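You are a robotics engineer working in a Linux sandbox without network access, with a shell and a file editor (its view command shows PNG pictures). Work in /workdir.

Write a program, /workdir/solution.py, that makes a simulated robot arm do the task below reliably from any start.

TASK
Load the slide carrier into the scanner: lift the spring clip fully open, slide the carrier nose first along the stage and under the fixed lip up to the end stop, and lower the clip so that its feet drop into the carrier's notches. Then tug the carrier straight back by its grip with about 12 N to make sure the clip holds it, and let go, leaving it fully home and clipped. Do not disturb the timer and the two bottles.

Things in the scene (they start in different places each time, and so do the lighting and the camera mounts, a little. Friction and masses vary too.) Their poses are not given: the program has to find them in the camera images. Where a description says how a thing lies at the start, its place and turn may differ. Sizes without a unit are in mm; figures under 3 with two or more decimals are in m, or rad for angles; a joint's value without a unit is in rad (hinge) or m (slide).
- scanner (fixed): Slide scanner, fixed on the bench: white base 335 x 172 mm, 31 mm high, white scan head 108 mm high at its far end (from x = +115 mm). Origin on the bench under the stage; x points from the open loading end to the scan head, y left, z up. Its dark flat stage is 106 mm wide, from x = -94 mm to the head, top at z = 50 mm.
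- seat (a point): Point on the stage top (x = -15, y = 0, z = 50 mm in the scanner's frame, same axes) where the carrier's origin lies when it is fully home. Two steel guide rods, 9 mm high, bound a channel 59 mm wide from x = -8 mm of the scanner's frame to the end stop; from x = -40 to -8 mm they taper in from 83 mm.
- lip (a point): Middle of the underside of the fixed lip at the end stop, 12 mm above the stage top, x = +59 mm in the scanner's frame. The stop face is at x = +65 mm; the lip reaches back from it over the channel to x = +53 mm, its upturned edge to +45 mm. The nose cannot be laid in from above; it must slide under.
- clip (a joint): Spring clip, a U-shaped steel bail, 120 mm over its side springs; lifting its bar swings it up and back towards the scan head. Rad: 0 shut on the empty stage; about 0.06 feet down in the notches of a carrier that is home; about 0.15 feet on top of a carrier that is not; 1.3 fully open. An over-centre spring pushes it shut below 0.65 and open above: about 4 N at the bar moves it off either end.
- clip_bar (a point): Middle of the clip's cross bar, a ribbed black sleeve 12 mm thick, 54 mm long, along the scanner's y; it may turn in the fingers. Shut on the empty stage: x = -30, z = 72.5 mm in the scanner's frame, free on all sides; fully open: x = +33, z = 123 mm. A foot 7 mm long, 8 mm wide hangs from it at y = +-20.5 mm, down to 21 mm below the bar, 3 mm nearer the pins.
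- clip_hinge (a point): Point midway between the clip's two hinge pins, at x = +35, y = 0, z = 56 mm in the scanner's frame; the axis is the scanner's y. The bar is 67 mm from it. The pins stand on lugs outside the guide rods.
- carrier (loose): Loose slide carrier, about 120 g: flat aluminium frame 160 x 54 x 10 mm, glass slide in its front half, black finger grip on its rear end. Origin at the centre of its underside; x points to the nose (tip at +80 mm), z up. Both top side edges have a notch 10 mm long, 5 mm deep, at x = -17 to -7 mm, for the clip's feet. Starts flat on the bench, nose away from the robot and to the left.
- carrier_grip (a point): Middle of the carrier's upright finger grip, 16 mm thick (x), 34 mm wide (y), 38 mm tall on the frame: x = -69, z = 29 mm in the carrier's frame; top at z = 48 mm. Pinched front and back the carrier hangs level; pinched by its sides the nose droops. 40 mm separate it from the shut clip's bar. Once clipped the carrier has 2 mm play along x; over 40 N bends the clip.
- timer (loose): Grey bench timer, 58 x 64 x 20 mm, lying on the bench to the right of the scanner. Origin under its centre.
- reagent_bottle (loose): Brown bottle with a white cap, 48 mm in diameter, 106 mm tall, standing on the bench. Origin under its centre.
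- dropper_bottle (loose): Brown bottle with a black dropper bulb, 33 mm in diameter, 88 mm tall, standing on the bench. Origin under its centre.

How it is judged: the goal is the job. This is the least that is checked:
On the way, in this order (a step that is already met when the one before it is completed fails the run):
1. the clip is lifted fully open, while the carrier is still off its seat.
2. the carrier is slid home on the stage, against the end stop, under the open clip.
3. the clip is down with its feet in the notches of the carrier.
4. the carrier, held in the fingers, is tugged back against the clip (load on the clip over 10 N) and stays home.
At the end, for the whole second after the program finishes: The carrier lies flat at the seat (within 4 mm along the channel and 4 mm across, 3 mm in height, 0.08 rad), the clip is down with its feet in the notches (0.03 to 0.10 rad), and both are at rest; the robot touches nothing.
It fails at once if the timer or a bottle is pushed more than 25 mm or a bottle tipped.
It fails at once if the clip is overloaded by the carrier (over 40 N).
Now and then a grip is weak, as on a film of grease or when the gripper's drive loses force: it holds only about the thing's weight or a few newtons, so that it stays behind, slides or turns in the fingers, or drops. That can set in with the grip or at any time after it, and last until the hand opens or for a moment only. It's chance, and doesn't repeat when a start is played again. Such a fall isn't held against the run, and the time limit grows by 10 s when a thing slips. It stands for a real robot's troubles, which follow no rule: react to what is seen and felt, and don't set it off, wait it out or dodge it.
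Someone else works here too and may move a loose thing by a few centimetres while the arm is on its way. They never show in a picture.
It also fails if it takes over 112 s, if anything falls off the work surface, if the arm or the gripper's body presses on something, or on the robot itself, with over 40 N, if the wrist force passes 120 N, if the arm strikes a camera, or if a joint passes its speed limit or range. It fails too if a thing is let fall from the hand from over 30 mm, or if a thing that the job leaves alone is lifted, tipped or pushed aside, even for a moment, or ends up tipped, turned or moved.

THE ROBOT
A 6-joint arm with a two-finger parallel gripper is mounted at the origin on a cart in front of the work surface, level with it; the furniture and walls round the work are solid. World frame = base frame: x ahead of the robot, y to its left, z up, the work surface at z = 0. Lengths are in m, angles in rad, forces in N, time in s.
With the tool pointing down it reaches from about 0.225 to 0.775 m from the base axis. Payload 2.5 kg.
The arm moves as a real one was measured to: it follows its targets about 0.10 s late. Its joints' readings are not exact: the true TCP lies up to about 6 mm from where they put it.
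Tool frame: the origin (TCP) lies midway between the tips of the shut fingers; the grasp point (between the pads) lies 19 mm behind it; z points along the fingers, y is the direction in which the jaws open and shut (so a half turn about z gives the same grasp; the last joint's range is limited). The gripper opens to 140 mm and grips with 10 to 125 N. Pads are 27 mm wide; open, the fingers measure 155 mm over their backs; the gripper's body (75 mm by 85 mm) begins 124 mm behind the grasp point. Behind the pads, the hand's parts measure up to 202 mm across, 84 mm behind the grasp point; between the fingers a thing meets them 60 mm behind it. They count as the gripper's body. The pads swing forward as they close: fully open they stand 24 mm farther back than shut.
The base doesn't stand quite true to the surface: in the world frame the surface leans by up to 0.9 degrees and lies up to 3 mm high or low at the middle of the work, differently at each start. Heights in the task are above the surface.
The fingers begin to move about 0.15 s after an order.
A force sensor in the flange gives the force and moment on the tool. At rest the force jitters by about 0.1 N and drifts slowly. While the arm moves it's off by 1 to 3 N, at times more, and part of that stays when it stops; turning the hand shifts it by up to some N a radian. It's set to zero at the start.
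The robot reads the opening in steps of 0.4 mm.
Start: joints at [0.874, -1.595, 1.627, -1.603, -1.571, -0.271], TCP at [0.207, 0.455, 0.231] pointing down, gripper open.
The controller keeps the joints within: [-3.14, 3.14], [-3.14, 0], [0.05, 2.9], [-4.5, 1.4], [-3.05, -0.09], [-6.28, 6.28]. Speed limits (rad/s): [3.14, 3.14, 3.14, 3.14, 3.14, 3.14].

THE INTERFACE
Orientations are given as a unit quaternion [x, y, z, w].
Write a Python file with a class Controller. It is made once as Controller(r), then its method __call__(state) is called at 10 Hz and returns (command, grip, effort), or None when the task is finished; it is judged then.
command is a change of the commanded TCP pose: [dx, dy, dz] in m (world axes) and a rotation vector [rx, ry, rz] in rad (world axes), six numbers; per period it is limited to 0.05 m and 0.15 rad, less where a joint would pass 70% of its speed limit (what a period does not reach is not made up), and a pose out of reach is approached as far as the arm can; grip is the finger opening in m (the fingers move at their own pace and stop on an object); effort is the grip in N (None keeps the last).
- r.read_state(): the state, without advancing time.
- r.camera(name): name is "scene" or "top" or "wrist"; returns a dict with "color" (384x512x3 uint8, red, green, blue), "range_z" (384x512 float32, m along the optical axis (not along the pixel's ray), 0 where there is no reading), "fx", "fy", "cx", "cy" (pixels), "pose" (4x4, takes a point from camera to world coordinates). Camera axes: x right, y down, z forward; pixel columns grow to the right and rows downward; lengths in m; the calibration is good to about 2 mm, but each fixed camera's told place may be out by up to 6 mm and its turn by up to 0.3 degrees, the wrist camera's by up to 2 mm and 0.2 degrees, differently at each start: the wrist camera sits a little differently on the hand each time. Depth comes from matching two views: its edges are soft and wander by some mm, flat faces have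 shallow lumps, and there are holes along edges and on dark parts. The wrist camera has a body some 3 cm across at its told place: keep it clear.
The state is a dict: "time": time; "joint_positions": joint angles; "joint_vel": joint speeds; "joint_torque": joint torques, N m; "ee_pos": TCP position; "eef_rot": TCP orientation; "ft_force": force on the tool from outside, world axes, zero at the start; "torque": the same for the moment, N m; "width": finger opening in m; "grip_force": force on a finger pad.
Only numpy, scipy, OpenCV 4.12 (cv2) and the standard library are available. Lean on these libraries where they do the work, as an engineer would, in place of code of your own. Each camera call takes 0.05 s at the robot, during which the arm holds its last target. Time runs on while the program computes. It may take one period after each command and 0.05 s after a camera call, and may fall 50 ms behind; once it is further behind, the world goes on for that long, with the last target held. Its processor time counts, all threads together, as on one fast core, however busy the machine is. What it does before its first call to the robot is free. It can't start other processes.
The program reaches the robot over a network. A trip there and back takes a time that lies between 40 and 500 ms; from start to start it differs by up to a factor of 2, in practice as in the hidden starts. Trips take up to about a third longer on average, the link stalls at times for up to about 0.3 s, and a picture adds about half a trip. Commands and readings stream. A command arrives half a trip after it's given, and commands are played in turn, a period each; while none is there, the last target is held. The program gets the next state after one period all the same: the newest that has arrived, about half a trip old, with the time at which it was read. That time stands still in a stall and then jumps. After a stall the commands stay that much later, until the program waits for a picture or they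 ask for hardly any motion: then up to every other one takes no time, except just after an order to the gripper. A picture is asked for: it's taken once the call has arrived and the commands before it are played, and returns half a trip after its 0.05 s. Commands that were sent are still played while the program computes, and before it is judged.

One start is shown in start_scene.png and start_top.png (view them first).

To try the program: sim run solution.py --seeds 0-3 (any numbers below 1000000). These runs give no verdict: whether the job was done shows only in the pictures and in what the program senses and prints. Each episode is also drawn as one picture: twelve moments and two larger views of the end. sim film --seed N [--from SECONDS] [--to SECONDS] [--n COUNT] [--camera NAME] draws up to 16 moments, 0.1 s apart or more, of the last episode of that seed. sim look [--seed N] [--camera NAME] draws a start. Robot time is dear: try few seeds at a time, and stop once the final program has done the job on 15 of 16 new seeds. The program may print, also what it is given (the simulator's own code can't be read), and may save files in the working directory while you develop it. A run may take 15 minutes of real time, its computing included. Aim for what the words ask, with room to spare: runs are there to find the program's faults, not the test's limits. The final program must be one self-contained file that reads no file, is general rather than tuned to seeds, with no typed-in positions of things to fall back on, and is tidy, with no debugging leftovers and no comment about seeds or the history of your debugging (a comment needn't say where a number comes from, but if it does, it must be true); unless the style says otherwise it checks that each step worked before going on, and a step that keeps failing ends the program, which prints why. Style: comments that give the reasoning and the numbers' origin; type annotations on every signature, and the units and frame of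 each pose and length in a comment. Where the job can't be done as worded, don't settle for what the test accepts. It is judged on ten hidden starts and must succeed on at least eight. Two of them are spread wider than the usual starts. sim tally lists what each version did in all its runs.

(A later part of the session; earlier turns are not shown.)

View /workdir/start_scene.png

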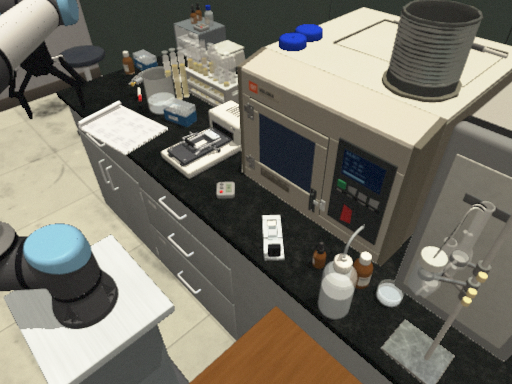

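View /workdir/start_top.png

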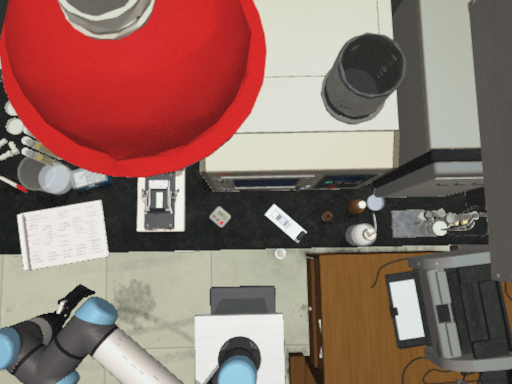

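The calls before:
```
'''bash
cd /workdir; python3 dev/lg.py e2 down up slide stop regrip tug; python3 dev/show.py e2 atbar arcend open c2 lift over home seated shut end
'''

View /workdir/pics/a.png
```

```text
 29.46 down   cmd -139.72  -0.49  69.11 at -139.79  -0.53  69.23 F [-2.7 -0.2 -0.6] w 14.4 40
 29.58 down   cmd -139.72  -0.49  68.91 at -139.79  -0.53  69.22 F [-2.6 -0.3 -0.6] w 14.4 40
 29.67 down   cmd -139.72  -0.49  68.71 at -139.78  -0.53  69.16 F [-2.5 -0.3 -0.8] w 14.4 40
 29.73 down   cmd -139.72  -0.49  68.51 at -139.79  -0.53  69.03 F [-2.4 -0.3 -0.5] w 14.4 40
 29.87 down   cmd -139.72  -0.49  68.31 at -139.80  -0.53  68.77 F [-2.6 -0.2 -0.6] w 14.4 40
 29.98 down   cmd -139.72  -0.49  68.11 at -139.79  -0.53  68.55 F [-2.6  0.2 -0.5] w 14.4 40
 30.07 down   cmd -139.72  -0.49  67.91 at -139.79  -0.54  68.35 F [-2.4 -0.2 -0.4] w 14.4 40
 30.15 down   cmd -139.72  -0.49  67.71 at -139.79  -0.52  68.21 F [-2.6 -0.3 -0.4] w 14.4 40
 30.15 down   cmd -139.72  -0.49  67.51 at -139.79  -0.52  68.21 F [-2.6 -0.3 -0.4] w 14.4 40
 30.38 down   cmd -139.72  -0.49  67.31 at -139.79  -0.54  67.75 F [-2.3  0.0 -0.6] w 14.4 40
 30.48 down   cmd -139.72  -0.49  67.11 at -139.79  -0.53  67.63 F [-2.4 -0.1 -0.7] w 14.4 40
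 30.57 down   cmd -139.72  -0.49  66.91 at -139.79  -0.53  67.46 F [-2.3 -0.4 -0.6] w 14.4 40
 30.68 down   cmd -139.72  -0.49  66.71 at -139.79  -0.54  67.26 F [-2.4 -0.2 -0.5] w 14.4 40
 30.77 down   cmd -139.72  -0.49  66.51 at -139.79  -0.53  67.09 F [-2.6 -0.1 -0.3] w 14.4 40
 30.84 down   cmd -139.72  -0.49  66.31 at -139.79  -0.52  66.94 F [-2.3  0.0 -0.3] w 14.4 40
 30.96 down   cmd -139.72  -0.49  66.11 at -139.78  -0.53  66.70 F [-2.6 -0.3 -0.1] w 14.4 40
 31.05 down   cmd -139.72  -0.49  65.91 at -139.79  -0.53  66.52 F [-2.6 -0.1 -0.5] w 14.4 40
 31.18 down   cmd -139.72  -0.49  65.71 at -139.80  -0.52  66.27 F [-2.4  0.0 -0.4] w 14.4 40
 31.26 down   cmd -139.72  -0.49  65.51 at -139.79  -0.53  66.11 F [-2.4 -0.1 -0.5] w 14.4 40
 31.38 down   cmd -139.72  -0.49  65.31 at -139.79  -0.53  65.87 F [-2.3 -0.2 -0.6] w 14.4 40
 31.45 down   cmd -139.72  -0.49  65.11 at -139.79  -0.53  65.73 F [-2.3 -0.2 -0.4] w 14.4 40
 31.58 down   cmd -139.72  -0.49  64.91 at -139.79  -0.53  65.46 F [-2.5 -0.1 -0.6] w 14.4 40
 31.68 down   cmd -139.72  -0.49  64.71 at -139.79  -0.53  65.26 F [-2.5 -0.2 -0.4] w 14.4 40
 31.77 down   cmd -139.72  -0.49  64.51 at -139.79  -0.53  65.07 F [-2.4 -0.2 -0.3] w 14.4 40
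 31.82 down   cmd -139.72  -0.49  64.31 at -139.80  -0.53  64.98 F [-2.3 -0.1 -0.2] w 14.4 40
 31.82 down   cmd -139.72  -0.49  64.11 at -139.80  -0.53  64.98 F [-2.3 -0.1 -0.2] w 14.4 40
 32.07 down   cmd -139.72  -0.49  63.91 at -139.70  -0.47  64.62 F [-2.8 -0.2  1.9] w 14.4 41
 32.16 down   cmd -139.72  -0.49  63.71 at -139.63  -0.43  64.55 F [-3.3 -0.3  4.0] w 14.4 41
 32.27 down   cmd -139.72  -0.49  63.51 at -139.51  -0.37  64.44 F [-3.8 -0.6  5.6] w 14.4 41
 32.38 down   cmd -139.72  -0.49  63.51 at -139.42  -0.32  64.36 F [-4.1 -0.7  7.5] w 14.4 41
 32.48 down   cmd -139.72  -0.49  63.51 at -139.32  -0.28  64.30 F [-4.3 -0.7  9.2] w 14.4 41
 32.54 down   cmd -139.72  -0.49  63.51 at -139.29  -0.24  64.26 F [-4.6 -0.8  9.9] w 14.4 41
 32.65 down   cmd -139.72  -0.49  63.51 at -139.26  -0.23  64.26 F [-4.5 -1.1  9.9] w 14.4 41
 32.75 down   cmd -139.72  -0.49  63.51 at -139.26  -0.22  64.26 F [-4.4 -1.1  9.9] w 14.4 41
 32.84 down   cmd -139.72  -0.49  63.51 at -139.27  -0.23  64.25 F [-4.4 -0.9  9.8] w 14.4 41
 32.98 up     cmd -139.72  -0.49  63.61 at -139.26  -0.23  64.27 F [-4.6 -0.9  9.9] w 14.4 41
 33.08 up     cmd -139.72  -0.49  63.71 at -139.25  -0.22  64.26 F [-4.4 -1.0  9.9] w 14.4 41
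 33.18 up     cmd -139.72  -0.49  63.81 at -139.27  -0.24  64.27 F [-4.1 -0.6  9.1] w 14.4 41
 33.27 up     cmd -139.72  -0.49  63.91 at -139.26  -0.25  64.31 F [-3.2 -0.5  7.7] w 14.4 41
 33.38 up     cmd -139.72  -0.49  64.01 at -139.26  -0.26  64.34 F [-2.8 -0.1  6.6] w 14.4 41
 33.48 up     cmd -139.72  -0.49  64.11 at -139.28  -0.28  64.34 F [-2.1 -0.1  5.3] w 14.4 41
 33.57 up     cmd -139.72  -0.49  64.21 at -139.27  -0.30  64.37 F [-1.8  0.2  4.4] w 14.4 41
 33.68 up     cmd -139.72  -0.49  64.31 at -139.32  -0.32  64.43 F [-1.8  0.1  3.6] w 14.4 41
 33.76 up     cmd -139.72  -0.49  64.41 at -139.38  -0.34  64.45 F [-2.0  0.2  3.2] w 14.4 41
 33.88 up     cmd -139.72  -0.49  64.51 at -139.44  -0.38  64.50 F [-2.0 -0.1  2.5] w 14.4 41
 33.96 up     cmd -139.72  -0.49  64.61 at -139.48  -0.40  64.55 F [-2.0 -0.2  2.2] w 14.4 41
 34.08 slide  cmd -139.52  -0.49  64.61 at -139.54  -0.43  64.59 F [-2.2 -0.0  1.5] w 14.4 41
 34.16 slide  cmd -138.97  -0.49  64.61 at -139.58  -0.45  64.63 F [-2.3 -0.3  1.3] w 14.4 41
 34.27 slide  cmd -138.08  -0.49  64.61 at -139.59  -0.49  64.65 F [-2.4 -0.3  0.8] w 14.4 41
 34.38 slide  cmd -136.89  -0.49  64.61 at -139.36  -0.48  64.65 F [-2.9 -0.4  1.2] w 14.4 41
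 34.39 slide  cmd -135.42  -0.49  64.61 at -139.32  -0.48  64.66 F [-3.0 -0.4  1.0] w 14.4 41
 34.58 slide  cmd -133.69  -0.49  64.61 at -137.90  -0.45  64.68 F [-3.2 -0.5  1.3] w 14.4 41
 34.67 slide  cmd -131.75  -0.49  64.61 at -137.02  -0.45  64.69 F [-3.3  0.1  1.7] w 14.4 41
 34.77 slide  cmd -129.60  -0.49  64.61 at -136.02  -0.45  64.69 F [-3.1  0.1  1.7] w 14.4 41
 34.87 slide  cmd -127.30  -0.49  64.61 at -134.61  -0.45  64.71 F [-3.5  0.3  1.5] w 14.4 41
 34.95 slide  cmd -124.85  -0.49  64.61 at -133.09  -0.43  64.74 F [-3.3 -0.3  1.5] w 14.4 41
 35.08 slide  cmd -122.29  -0.49  64.61 at -130.37  -0.43  64.76 F [-3.1 -0.6  1.9] w 14.4 41
 35.13 slide  cmd -119.64  -0.49  64.61 at -129.25  -0.42  64.78 F [-3.1 -0.3  2.0] w 14.4 41
 35.25 slide  cmd -116.94  -0.49  64.61 at -126.52  -0.41  64.80 F [-4.0 -0.5  3.1] w 14.4 41
 35.38 slide  cmd -114.22  -0.49  64.61 at -123.40  -0.38  64.83 F [-3.5 -0.2  2.9] w 14.4 41
 35.47 slide  cmd -111.49  -0.49  64.61 at -120.99  -0.37  64.87 F [-4.4 -0.8  3.6] w 14.4 41
 35.58 slide  cmd -108.79  -0.49  64.61 at -118.09  -0.37  64.89 F [-3.7 -0.6  3.9] w 14.4 41
 35.67 slide  cmd -106.14  -0.49  64.61 at -115.61  -0.34  64.93 F [-3.9 -0.2  4.4] w 14.4 41
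 35.77 slide  cmd -103.58  -0.49  64.61 at -112.63  -0.34  64.96 F [-3.8 -0.1  4.4] w 14.4 41
 35.88 slide  cmd -101.14  -0.49  64.61 at -109.90  -0.33  64.99 F [-4.5 -0.4  5.0] w 14.4 41
 35.97 slide  cmd  -98.83  -0.49  64.61 at -107.45  -0.30  65.02 F [-4.1 -0.2  5.9] w 14.4 41
 36.07 slide  cmd  -96.68  -0.49  64.61 at -104.82  -0.29  65.07 F [-3.9  0.3  6.3] w 14.4 41
 36.17 slide  cmd  -94.74  -0.49  64.61 at -102.09  -0.28  65.10 F [-4.4 -0.2  6.6] w 14.4 41
 36.24 slide  cmd  -93.01  -0.49  64.61 at -100.50  -0.26  65.12 F [-4.6 -0.3  6.5] w 14.4 41
 36.38 slide  cmd  -91.54  -0.49  64.61 at  -97.49  -0.24  65.17 F [-4.8 -0.5  7.4] w 14.4 41
 36.46 slide  cmd  -90.35  -0.49  64.61 at  -95.76  -0.23  65.19 F [-4.8 -0.4  7.6] w 14.4 41
 36.58 slide  cmd  -89.46  -0.49  64.61 at  -93.60  -0.22  65.22 F [-4.8 -0.0  8.0] w 14.4 41
 36.67 slide  cmd  -88.91  -0.49  64.61 at  -92.14  -0.21  65.24 F [-5.0 -0.2  8.1] w 14.4 41
 36.77 slide  cmd  -88.72  -0.49  64.61 at  -90.68  -0.21  65.26 F [-5.0 -0.0  8.6] w 14.4 41
 36.87 slide  cmd  -88.72  -0.49  64.61 at  -89.72  -0.19  65.27 F [-4.9 -0.3  8.8] w 14.4 41
 36.98 slide  cmd  -88.72  -0.49  64.61 at  -88.94  -0.19  65.27 F [-4.9  0.0  9.0] w 14.4 42
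 37.06 slide  cmd  -88.72  -0.49  64.61 at  -88.55  -0.18  65.28 F [-4.6 -0.1  8.6] w 14.4 42
 37.16 slide  cmd  -88.72  -0.49  64.61 at  -88.46  -0.19  65.30 F [-4.9 -0.1  8.8] w 14.4 42
 37.27 slide  cmd  -88.72  -0.49  64.61 at  -88.47  -0.19  65.29 F [-4.8 -0.2  8.7] w 14.4 42
 37.38 stop   cmd  -88.52  -0.49  64.61 at  -88.48  -0.18  65.29 F [-4.6 -0.2  8.8] w 14.4 42
 37.47 stop   cmd  -88.32  -0.49  64.61 at  -88.48  -0.18  65.28 F [-4.8  0.1  8.7] w 14.4 42
 37.58 stop   cmd  -88.12  -0.49  64.61 at  -88.38  -0.19  65.28 F [-4.8 -0.3  8.6] w 14.4 42
 37.67 stop   cmd  -87.92  -0.49  64.61 at  -88.20  -0.19  65.29 F [-4.9 -0.4  8.7] w 14.4 42
 37.75 stop   cmd  -87.72  -0.49  64.61 at  -88.05  -0.18  65.29 F [-4.7 -0.6  8.8] w 14.4 42
 37.88 stop   cmd  -87.52  -0.49  64.61 at  -87.78  -0.18  65.29 F [-5.2 -0.4  8.9] w 14.4 42
 37.98 stop   cmd  -87.32  -0.49  64.61 at  -87.60  -0.17  65.29 F [-4.9 -0.4  8.9] w 14.4 42
 38.07 stop   cmd  -87.12  -0.49  64.61 at  -87.42  -0.18  65.29 F [-5.2 -0.1  8.8] w 14.4 42
 38.17 stop   cmd  -86.92  -0.49  64.61 at  -87.23  -0.18  65.29 F [-4.9 -0.6  8.9] w 14.4 42
 38.27 stop   cmd  -86.72  -0.49  64.61 at  -87.03  -0.18  65.30 F [-4.8 -0.4  8.7] w 14.4 42
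 38.38 stop   cmd  -86.52  -0.49  64.61 at  -86.83  -0.18  65.31 F [-4.7 -0.5  8.8] w 14.4 42
 38.46 stop   cmd  -86.32  -0.49  64.61 at  -86.66  -0.17  65.31 F [-4.6 -0.3  9.1] w 14.4 42
 38.57 stop   cmd  -86.12  -0.49  64.61 at  -86.44  -0.18  65.31 F [-4.7 -0.1  9.2] w 14.4 42
 38.67 stop   cmd  -85.92  -0.49  64.61 at  -86.25  -0.16  65.32 F [-5.0 -0.2  8.9] w 14.4 42
 38.77 stop   cmd  -85.72  -0.49  64.61 at  -86.03  -0.18  65.31 F [-4.8 -0.3  9.0] w 14.4 42
 38.81 stop   cmd  -85.52  -0.49  64.61 at  -85.96  -0.17  65.31 F [-4.9 -0.2  8.9] w 14.4 42
 38.94 stop   cmd  -85.32  -0.49  64.61 at  -85.71  -0.17  65.31 F [-4.5  0.1  8.7] w 14.4 42
 39.08 stop   cmd  -85.12  -0.49  64.61 at  -85.49  -0.17  65.31 F [-4.8 -0.0  9.0] w 14.4 42
 39.17 stop   cmd  -84.92  -0.49  64.61 at  -85.33  -0.17  65.31 F [-5.1  0.2  9.1] w 14.4 42
 39.27 stop   cmd  -84.72  -0.49  64.61 at  -85.13  -0.18  65.31 F [-5.0  0.0  9.1] w 14.4 42
 39.36 stop   cmd  -84.52  -0.49  64.61 at  -84.96  -0.18  65.31 F [-5.1  0.2  9.2] w 14.4 42
 39.48 stop   cmd  -84.32  -0.49  64.61 at  -84.72  -0.16  65.33 F [-5.2  0.1  9.4] w 14.4 42
 39.58 stop   cmd  -84.12  -0.49  64.61 at  -84.55  -0.16  65.32 F [-5.6  0.1  9.6] w 14.4 42
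 39.67 stop   cmd  -83.92  -0.49  64.61 at  -84.48  -0.14  65.33 F [-7.2 -0.2 11.0] w 14.4 42
 39.78 stop   cmd  -83.72  -0.49  64.61 at  -84.42  -0.13  65.33 F [-9.0 -0.7 12.0] w 14.4 42
 39.87 stop   cmd  -83.52  -0.49  64.61 at  -84.38  -0.13  65.32 F [-10.3  -0.9  12.9] w 14.4 42
 39.97 stop   cmd  -83.32  -0.49  64.61 at  -84.33  -0.09  65.34 F [-11.7  -0.9  13.8] w 14.4 42
 40.08 stop   cmd  -83.12  -0.49  64.61 at  -84.27  -0.06  65.33 F [-13.6  -1.1  14.9] w 14.4 42
 40.14 stop   cmd  -83.12  -0.49  64.61 at  -84.25  -0.05  65.31 F [-14.1  -1.2  15.5] w 14.4 42
 40.27 stop   cmd  -83.12  -0.49  64.61 at  -84.17  -0.00  65.32 F [-16.2  -1.4  16.6] w 14.4 42
 40.35 stop   cmd  -83.12  -0.49  64.61 at  -84.15   0.04  65.32 F [-17.1  -1.5  17.2] w 14.4 42
 40.82 stop   cmd  -83.24  -0.49  64.61 at  -84.14   0.05  65.32 F [-17.4  -1.1  17.6] w 14.4 42
 40.93 stop   cmd  -83.49  -0.49  64.61 at  -84.14   0.05  65.32 F [-17.6  -1.3  17.6] w 14.4 42
 41.03 stop   cmd  -83.62  -0.49  64.61 at  -84.18   0.08  65.32 F [-16.9  -0.9  16.9] w 14.4 42
 41.12 stop   cmd  -83.62  -0.49  64.61 at  -84.24   0.11  65.33 F [-15.4  -0.3  15.7] w 14.4 42
 41.23 stop   cmd  -83.62  -0.49  64.61 at  -84.27   0.10  65.33 F [-14.0   0.0  14.8] w 14.4 42
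 41.30 stop   cmd  -83.62  -0.49  64.61 at  -84.27   0.10  65.33 F [-13.7   0.2  14.5] w 14.4 42
 41.42 stop   cmd  -83.62  -0.49  64.61 at  -83.86  -0.23  64.99 F [-2.4  0.2 -0.2] w 24.6 0
 41.52 stop   cmd  -83.62  -0.49  64.61 at  -83.62  -0.47  64.68 F [-3.0  0.2  0.0] w 40.1 0
 41.63 stop   cmd  -83.62  -0.49  64.61 at  -83.62  -0.48  64.62 F [-3.1  0.5 -0.1] w 40.1 0
 41.73 stop   cmd  -83.62  -0.49  64.61 at  -83.62  -0.50  64.62 F [-3.2  0.4  0.0] w 40.1 0
 53.45 regrip cmd  -84.37  -0.13 113.62 at  -84.39  -0.11 114.61 F [-2.0  0.0  0.4] w 32.1 0
 53.55 regrip cmd  -84.33  -0.15 110.90 at  -84.40  -0.11 114.60 F [-2.0 -0.1  0.0] w 32.1 0
 53.65 regrip cmd  -84.27  -0.18 106.79 at  -84.35  -0.11 114.13 F [-2.1  0.0  0.2] w 32.1 0
 53.74 regrip cmd  -84.19  -0.22 101.64 at  -84.30  -0.10 112.72 F [-2.5 -0.2  0.6] w 32.1 0
 53.86 regrip cmd  -84.10  -0.26  95.80 at  -84.25  -0.12 109.02 F [-2.6 -0.3  0.6] w 32.1 0
 53.94 regrip cmd  -84.00  -0.31  89.61 at  -84.21  -0.16 105.27 F [-2.3 -0.1  0.3] w 32.1 0
 54.05 regrip cmd  -83.90  -0.35  83.42 at  -84.11  -0.20  99.51 F [-2.5 -0.1  1.1] w 32.1 0
 54.15 regrip cmd  -83.81  -0.40  77.57 at  -84.02  -0.26  93.56 F [-2.3 -0.4  0.6] w 32.1 0
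 54.25 regrip cmd  -83.74  -0.43  72.42 at  -83.94  -0.30  87.80 F [-2.7  0.0  1.1] w 32.1 0
 54.34 regrip cmd  -83.67  -0.47  68.32 at  -83.88  -0.34  82.33 F [-2.8 -0.0  0.2] w 32.1 0
 54.44 regrip cmd  -83.63  -0.49  65.60 at  -83.81  -0.40  76.65 F [-2.2  0.5  0.3] w 32.1 0
 54.51 regrip cmd  -83.62  -0.49  64.61 at  -83.77  -0.45  73.25 F [-2.7 -0.1  0.2] w 32.1 0
 54.66 regrip cmd  -83.62  -0.49  64.61 at  -83.68  -0.49  67.43 F [-3.0  0.1 -0.1] w 32.1 0
 54.74 regrip cmd  -83.62  -0.49  64.61 at  -83.70  -0.52  65.63 F [-2.6  0.1  0.4] w 32.1 0
 54.84 regrip cmd  -83.62  -0.49  64.61 at  -83.67  -0.51  64.73 F [-2.5 -0.1  0.1] w 32.1 0
 54.92 regrip cmd  -83.62  -0.49  64.61 at  -83.62  -0.50  64.62 F [-2.8  0.2  0.4] w 32.1 0
 55.06 regrip cmd  -83.62  -0.49  64.61 at  -83.62  -0.49  64.62 F [-3.0  0.1  0.4] w 32.1 0
 55.14 regrip cmd  -83.62  -0.49  64.61 at  -83.63  -0.50  64.61 F [-2.9  0.0  0.5] w 32.1 0
 55.25 regrip cmd  -83.62  -0.49  64.61 at  -83.62  -0.48  64.63 F [-2.8  0.2  0.5] w 32.1 0
 55.35 regrip cmd  -83.62  -0.49  64.61 at  -83.62  -0.50  64.61 F [-2.9  0.1  0.3] w 20.0 0
 55.45 regrip cmd  -83.62  -0.49  64.61 at  -84.29  -0.22  64.73 F [-9.7  0.1  5.9] w 14.7 31
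 55.53 regrip cmd  -83.62  -0.49  64.61 at  -84.31  -0.22  64.72 F [-9.7 -0.0  5.9] w 14.7 31
 55.64 regrip cmd  -83.62  -0.49  64.61 at  -84.29  -0.21  64.74 F [-9.6  0.1  5.9] w 14.7 31
 55.75 regrip cmd  -83.62  -0.49  64.61 at  -84.30  -0.21  64.74 F [-9.7  0.1  5.7] w 14.7 31
 55.84 regrip cmd  -83.62  -0.49  64.61 at  -84.31  -0.21  64.72 F [-9.5  0.1  6.0] w 14.7 31
 55.96 regrip cmd  -83.62  -0.49  64.61 at  -84.30  -0.20  64.74 F [-9.8  0.1  5.7] w 14.7 31
 56.05 tug    cmd  -83.72  -0.49  64.61 at  -84.31  -0.21  64.73 F [-9.7 -0.0  5.9] w 14.7 31
 56.15 tug    cmd  -83.82  -0.49  64.61 at  -84.31  -0.20  64.72 F [-9.6  0.0  6.0] w 14.7 31
 56.24 tug    cmd  -83.92  -0.49  64.61 at  -84.32  -0.21  64.73 F [-9.4  0.1  5.6] w 14.7 31
 56.33 tug    cmd  -84.02  -0.49  64.61 at  -84.34  -0.21  64.73 F [-8.6  0.3  4.9] w 14.7 31
 56.45 tug    cmd  -84.12  -0.49  64.61 at  -84.35  -0.21  64.74 F [-7.6  0.6  4.3] w 14.7 31
 56.54 tug    cmd  -84.22  -0.49  64.61 at  -84.38  -0.21  64.72 F [-6.7  0.5  3.9] w 14.7 30
 56.65 tug    cmd  -84.32  -0.49  64.61 at  -84.40  -0.22  64.74 F [-6.2  1.0  3.4] w 14.7 30
 56.75 tug    cmd  -84.42  -0.49  64.61 at  -84.43  -0.24  64.72 F [-5.3  0.9  3.0] w 14.7 30
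 56.86 tug    cmd  -84.52  -0.49  64.61 at  -84.47  -0.26  64.72 F [-4.7  0.8  2.4] w 14.7 30
 56.93 tug    cmd  -84.62  -0.49  64.61 at  -84.48  -0.27  64.73 F [-4.1  1.0  1.9] w 14.7 30
 57.04 tug    cmd  -84.72  -0.49  64.61 at  -84.50  -0.29  64.75 F [-3.4  1.1  1.5] w 14.7 30
 57.15 tug    cmd  -84.82  -0.49  64.61 at  -84.54  -0.31  64.72 F [-2.5  1.1  1.2] w 14.7 30
 57.25 tug    cmd  -84.92  -0.49  64.61 at  -84.58  -0.35  64.72 F [-1.9  0.9  0.9] w 14.7 30
 57.36 tug    cmd  -85.02  -0.49  64.61 at  -84.61  -0.36  64.74 F [-1.1  0.8  0.4] w 14.7 30
 57.45 tug    cmd  -85.12  -0.49  64.61 at  -84.64  -0.38  64.73 F [-0.5  1.0  0.2] w 14.7 30
 57.52 tug    cmd  -85.22  -0.49  64.61 at  -84.66  -0.39  64.73 F [ 0.1  1.0 -0.1] w 14.7 30
 57.65 tug    cmd  -85.32  -0.49  64.61 at  -84.71  -0.42  64.73 F [ 0.7  0.9 -0.6] w 14.7 30
 57.75 tug    cmd  -85.42  -0.49  64.61 at  -84.76  -0.43  64.73 F [ 1.0  0.9 -0.7] w 14.7 30
 57.83 tug    cmd  -85.52  -0.49  64.61 at  -84.83  -0.45  64.74 F [ 0.8  0.7 -0.6] w 14.7 30
 57.95 tug    cmd  -85.62  -0.49  64.61 at  -84.94  -0.47  64.73 F [ 1.0  0.6 -0.6] w 14.7 30
 58.03 tug    cmd  -85.72  -0.49  64.61 at  -85.03  -0.48  64.73 F [ 1.1  0.9 -0.7] w 14.7 30
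 58.14 tug    cmd  -85.82  -0.49  64.61 at  -85.13  -0.48  64.73 F [ 1.2  0.5 -0.7] w 14.7 30
 58.23 tug    cmd  -85.92  -0.49  64.61 at  -85.22  -0.49  64.73 F [ 1.4  0.4 -0.9] w 14.7 30
 58.36 tug    cmd  -86.02  -0.49  64.61 at  -85.30  -0.48  64.72 F [ 1.5  0.7 -1.0] w 14.7 30
 58.45 tug    cmd  -86.12  -0.49  64.61 at  -85.35  -0.49  64.72 F [ 2.0  0.8 -1.6] w 14.7 30
 58.56 tug    cmd  -86.22  -0.49  64.61 at  -85.39  -0.51  64.72 F [ 3.0  0.9 -1.9] w 14.7 30
 58.65 tug    cmd  -86.32  -0.49  64.61 at  -85.43  -0.51  64.72 F [ 3.2  1.1 -2.3] w 14.7 30
 58.76 tug    cmd  -86.42  -0.49  64.61 at  -85.47  -0.52  64.73 F [ 4.1  1.1 -3.1] w 14.7 30
 58.85 tug    cmd  -86.52  -0.49  64.61 at  -85.51  -0.50  64.74 F [ 4.4  1.7 -3.4] w 14.7 30
 58.93 tug    cmd  -86.62  -0.49  64.61 at  -85.54  -0.51  64.74 F [ 4.8  1.7 -3.9] w 14.7 30
 59.05 tug    cmd  -86.72  -0.49  64.61 at  -85.59  -0.51  64.74 F [ 5.4  1.9 -4.0] w 14.7 30
 59.14 tug    cmd  -86.82  -0.49  64.61 at  -85.64  -0.51  64.73 F [ 6.1  1.7 -4.6] w 14.7 30
 59.23 tug    cmd  -86.92  -0.49  64.61 at  -85.67  -0.51  64.76 F [ 6.3  1.9 -4.7] w 14.7 30
 59.35 tug    cmd  -87.02  -0.49  64.61 at  -85.73  -0.50  64.76 F [ 6.9  2.0 -5.0] w 14.7 30
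 59.45 tug    cmd  -87.12  -0.49  64.61 at  -85.74  -0.51  64.78 F [ 7.6  2.0 -5.2] w 14.7 30
 59.52 tug    cmd  -87.22  -0.49  64.61 at  -85.78  -0.51  64.78 F [ 7.8  2.2 -5.3] w 14.7 30
 59.64 tug    cmd  -87.32  -0.49  64.61 at  -85.82  -0.51  64.81 F [ 8.6  2.3 -5.4] w 14.7 30
 59.74 tug    cmd  -87.42  -0.49  64.61 at  -85.85  -0.49  64.86 F [ 9.1  2.4 -5.2] w 14.7 30
 59.84 tug    cmd  -87.52  -0.49  64.61 at  -85.88  -0.50  64.88 F [ 9.4  2.5 -5.3] w 14.7 30
 59.95 tug    cmd  -87.52  -0.49  64.61 at  -85.91  -0.49  64.91 F [ 9.8  2.6 -5.6] w 14.7 30
 60.02 tug    cmd  -87.52  -0.49  64.61 at  -85.94  -0.49  64.93 F [10.3  2.5 -5.8] w 14.7 30
 60.13 tug    cmd  -87.52  -0.49  64.61 at  -85.96  -0.49  64.97 F [10.9  2.5 -5.7] w 14.7 30
 60.23 tug    cmd  -87.52  -0.49  64.61 at  -85.96  -0.49  64.98 F [10.6  2.7 -5.6] w 14.7 30
 60.34 tug    cmd  -87.52  -0.49  64.61 at  -85.98  -0.49  64.97 F [10.9  2.7 -5.5] w 14.7 30
 60.45 tug    cmd  -87.52  -0.49  64.61 at  -85.97  -0.48  64.97 F [10.6  2.6 -5.6] w 14.7 30
 60.55 tug    cmd  -87.52  -0.49  64.61 at  -85.97  -0.49  64.96 F [10.7  2.4 -5.5] w 14.7 30
 60.64 tug    cmd  -87.52  -0.49  64.61 at  -85.96  -0.48  64.97 F [10.8  2.4 -5.6] w 14.7 30
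 60.76 tug    cmd  -87.46  -0.49  64.61 at  -85.98  -0.49  64.96 F [10.8  2.6 -5.6] w 14.7 30
 60.86 tug    cmd  -87.30  -0.49  64.61 at  -85.97  -0.49  64.97 F [10.8  2.5 -5.8] w 14.7 30
 60.93 tug    cmd  -87.05  -0.49  64.61 at  -85.97  -0.49  64.96 F [10.8  2.5 -5.6] w 14.7 30
 61.03 tug    cmd  -86.74  -0.49  64.61 at  -85.92  -0.51  64.94 F [10.4  2.3 -5.4] w 14.7 30
 61.12 tug    cmd  -86.38  -0.49  64.61 at  -85.85  -0.53  64.92 F [ 9.6  2.2 -5.5] w 14.7 30
 61.24 tug    cmd  -85.98  -0.49  64.61 at  -85.75  -0.53  64.85 F [ 8.3  1.9 -5.4] w 14.7 30
 61.35 tug    cmd  -85.57  -0.49  64.61 at  -85.64  -0.54  64.75 F [ 6.7  2.0 -4.4] w 14.7 30
 61.44 tug    cmd  -85.15  -0.49  64.61 at  -85.52  -0.51  64.74 F [ 4.5  1.3 -3.0] w 14.7 30
 61.54 tug    cmd  -84.75  -0.49  64.61 at  -85.38  -0.51  64.73 F [ 1.2  0.7 -0.9] w 14.7 30
 61.64 tug    cmd  -84.39  -0.49  64.61 at  -85.26  -0.48  64.72 F [-1.7 -0.0  1.0] w 14.7 31
 61.71 tug    cmd  -84.08  -0.49  64.61 at  -85.19  -0.48  64.71 F [-3.7 -0.5  2.4] w 14.7 31
 61.84 tug    cmd  -83.83  -0.49  64.61 at  -85.00  -0.45  64.72 F [-6.9 -1.3  4.8] w 14.7 31
 61.95 tug    cmd  -83.67  -0.49  64.61 at  -84.73  -0.41  64.73 F [-7.1 -0.8  4.6] w 14.7 31
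 62.04 tug    cmd  -83.62  -0.49  64.61 at  -84.49  -0.40  64.73 F [-7.3 -0.5  4.6] w 14.7 31
 62.15 tug    cmd  -83.62  -0.49  64.61 at  -84.37  -0.37  64.73 F [-9.0 -1.2  6.1] w 14.7 31
 62.24 tug    cmd  -83.62  -0.49  64.61 at  -84.33  -0.37  64.73 F [-10.2  -1.1   6.6] w 14.7 31
 62.27 tug    cmd  -83.62  -0.49  64.61 at  -84.33  -0.36  64.73 F [-10.2  -1.2   6.8] w 14.7 31
 62.45 tug    cmd  -83.62  -0.49  64.61 at  -84.33  -0.35  64.74 F [-10.5  -1.2   6.8] w 14.7 31
 62.56 tug    cmd  -83.62  -0.49  64.61 at  -84.32  -0.35  64.73 F [-10.3  -1.4   6.8] w 14.7 31
 62.64 tug    cmd  -83.62  -0.49  64.61 at  -84.32  -0.35  64.72 F [-10.3  -1.4   6.7] w 14.7 31
 62.75 tug    cmd  -83.62  -0.49  64.61 at  -84.33  -0.35  64.72 F [-10.6  -1.3   6.8] w 14.7 31
 62.84 tug    cmd  -83.62  -0.49  64.61 at  -84.31  -0.37  64.68 F [-2.2 -0.3 -0.9] w 17.4 0
 62.94 tug    cmd  -83.62  -0.49  64.61 at  -83.65  -0.46  64.65 F [-2.8  0.4  0.2] w 31.8 0
 63.05 tug    cmd  -83.62  -0.49  64.61 at  -83.62  -0.48  64.62 F [-3.0  0.3  0.5] w 32.1 0
 63.15 tug    cmd  -83.62  -0.49  64.61 at  -83.62  -0.49  64.62 F [-2.8  0.2  0.3] w 32.1 0
```

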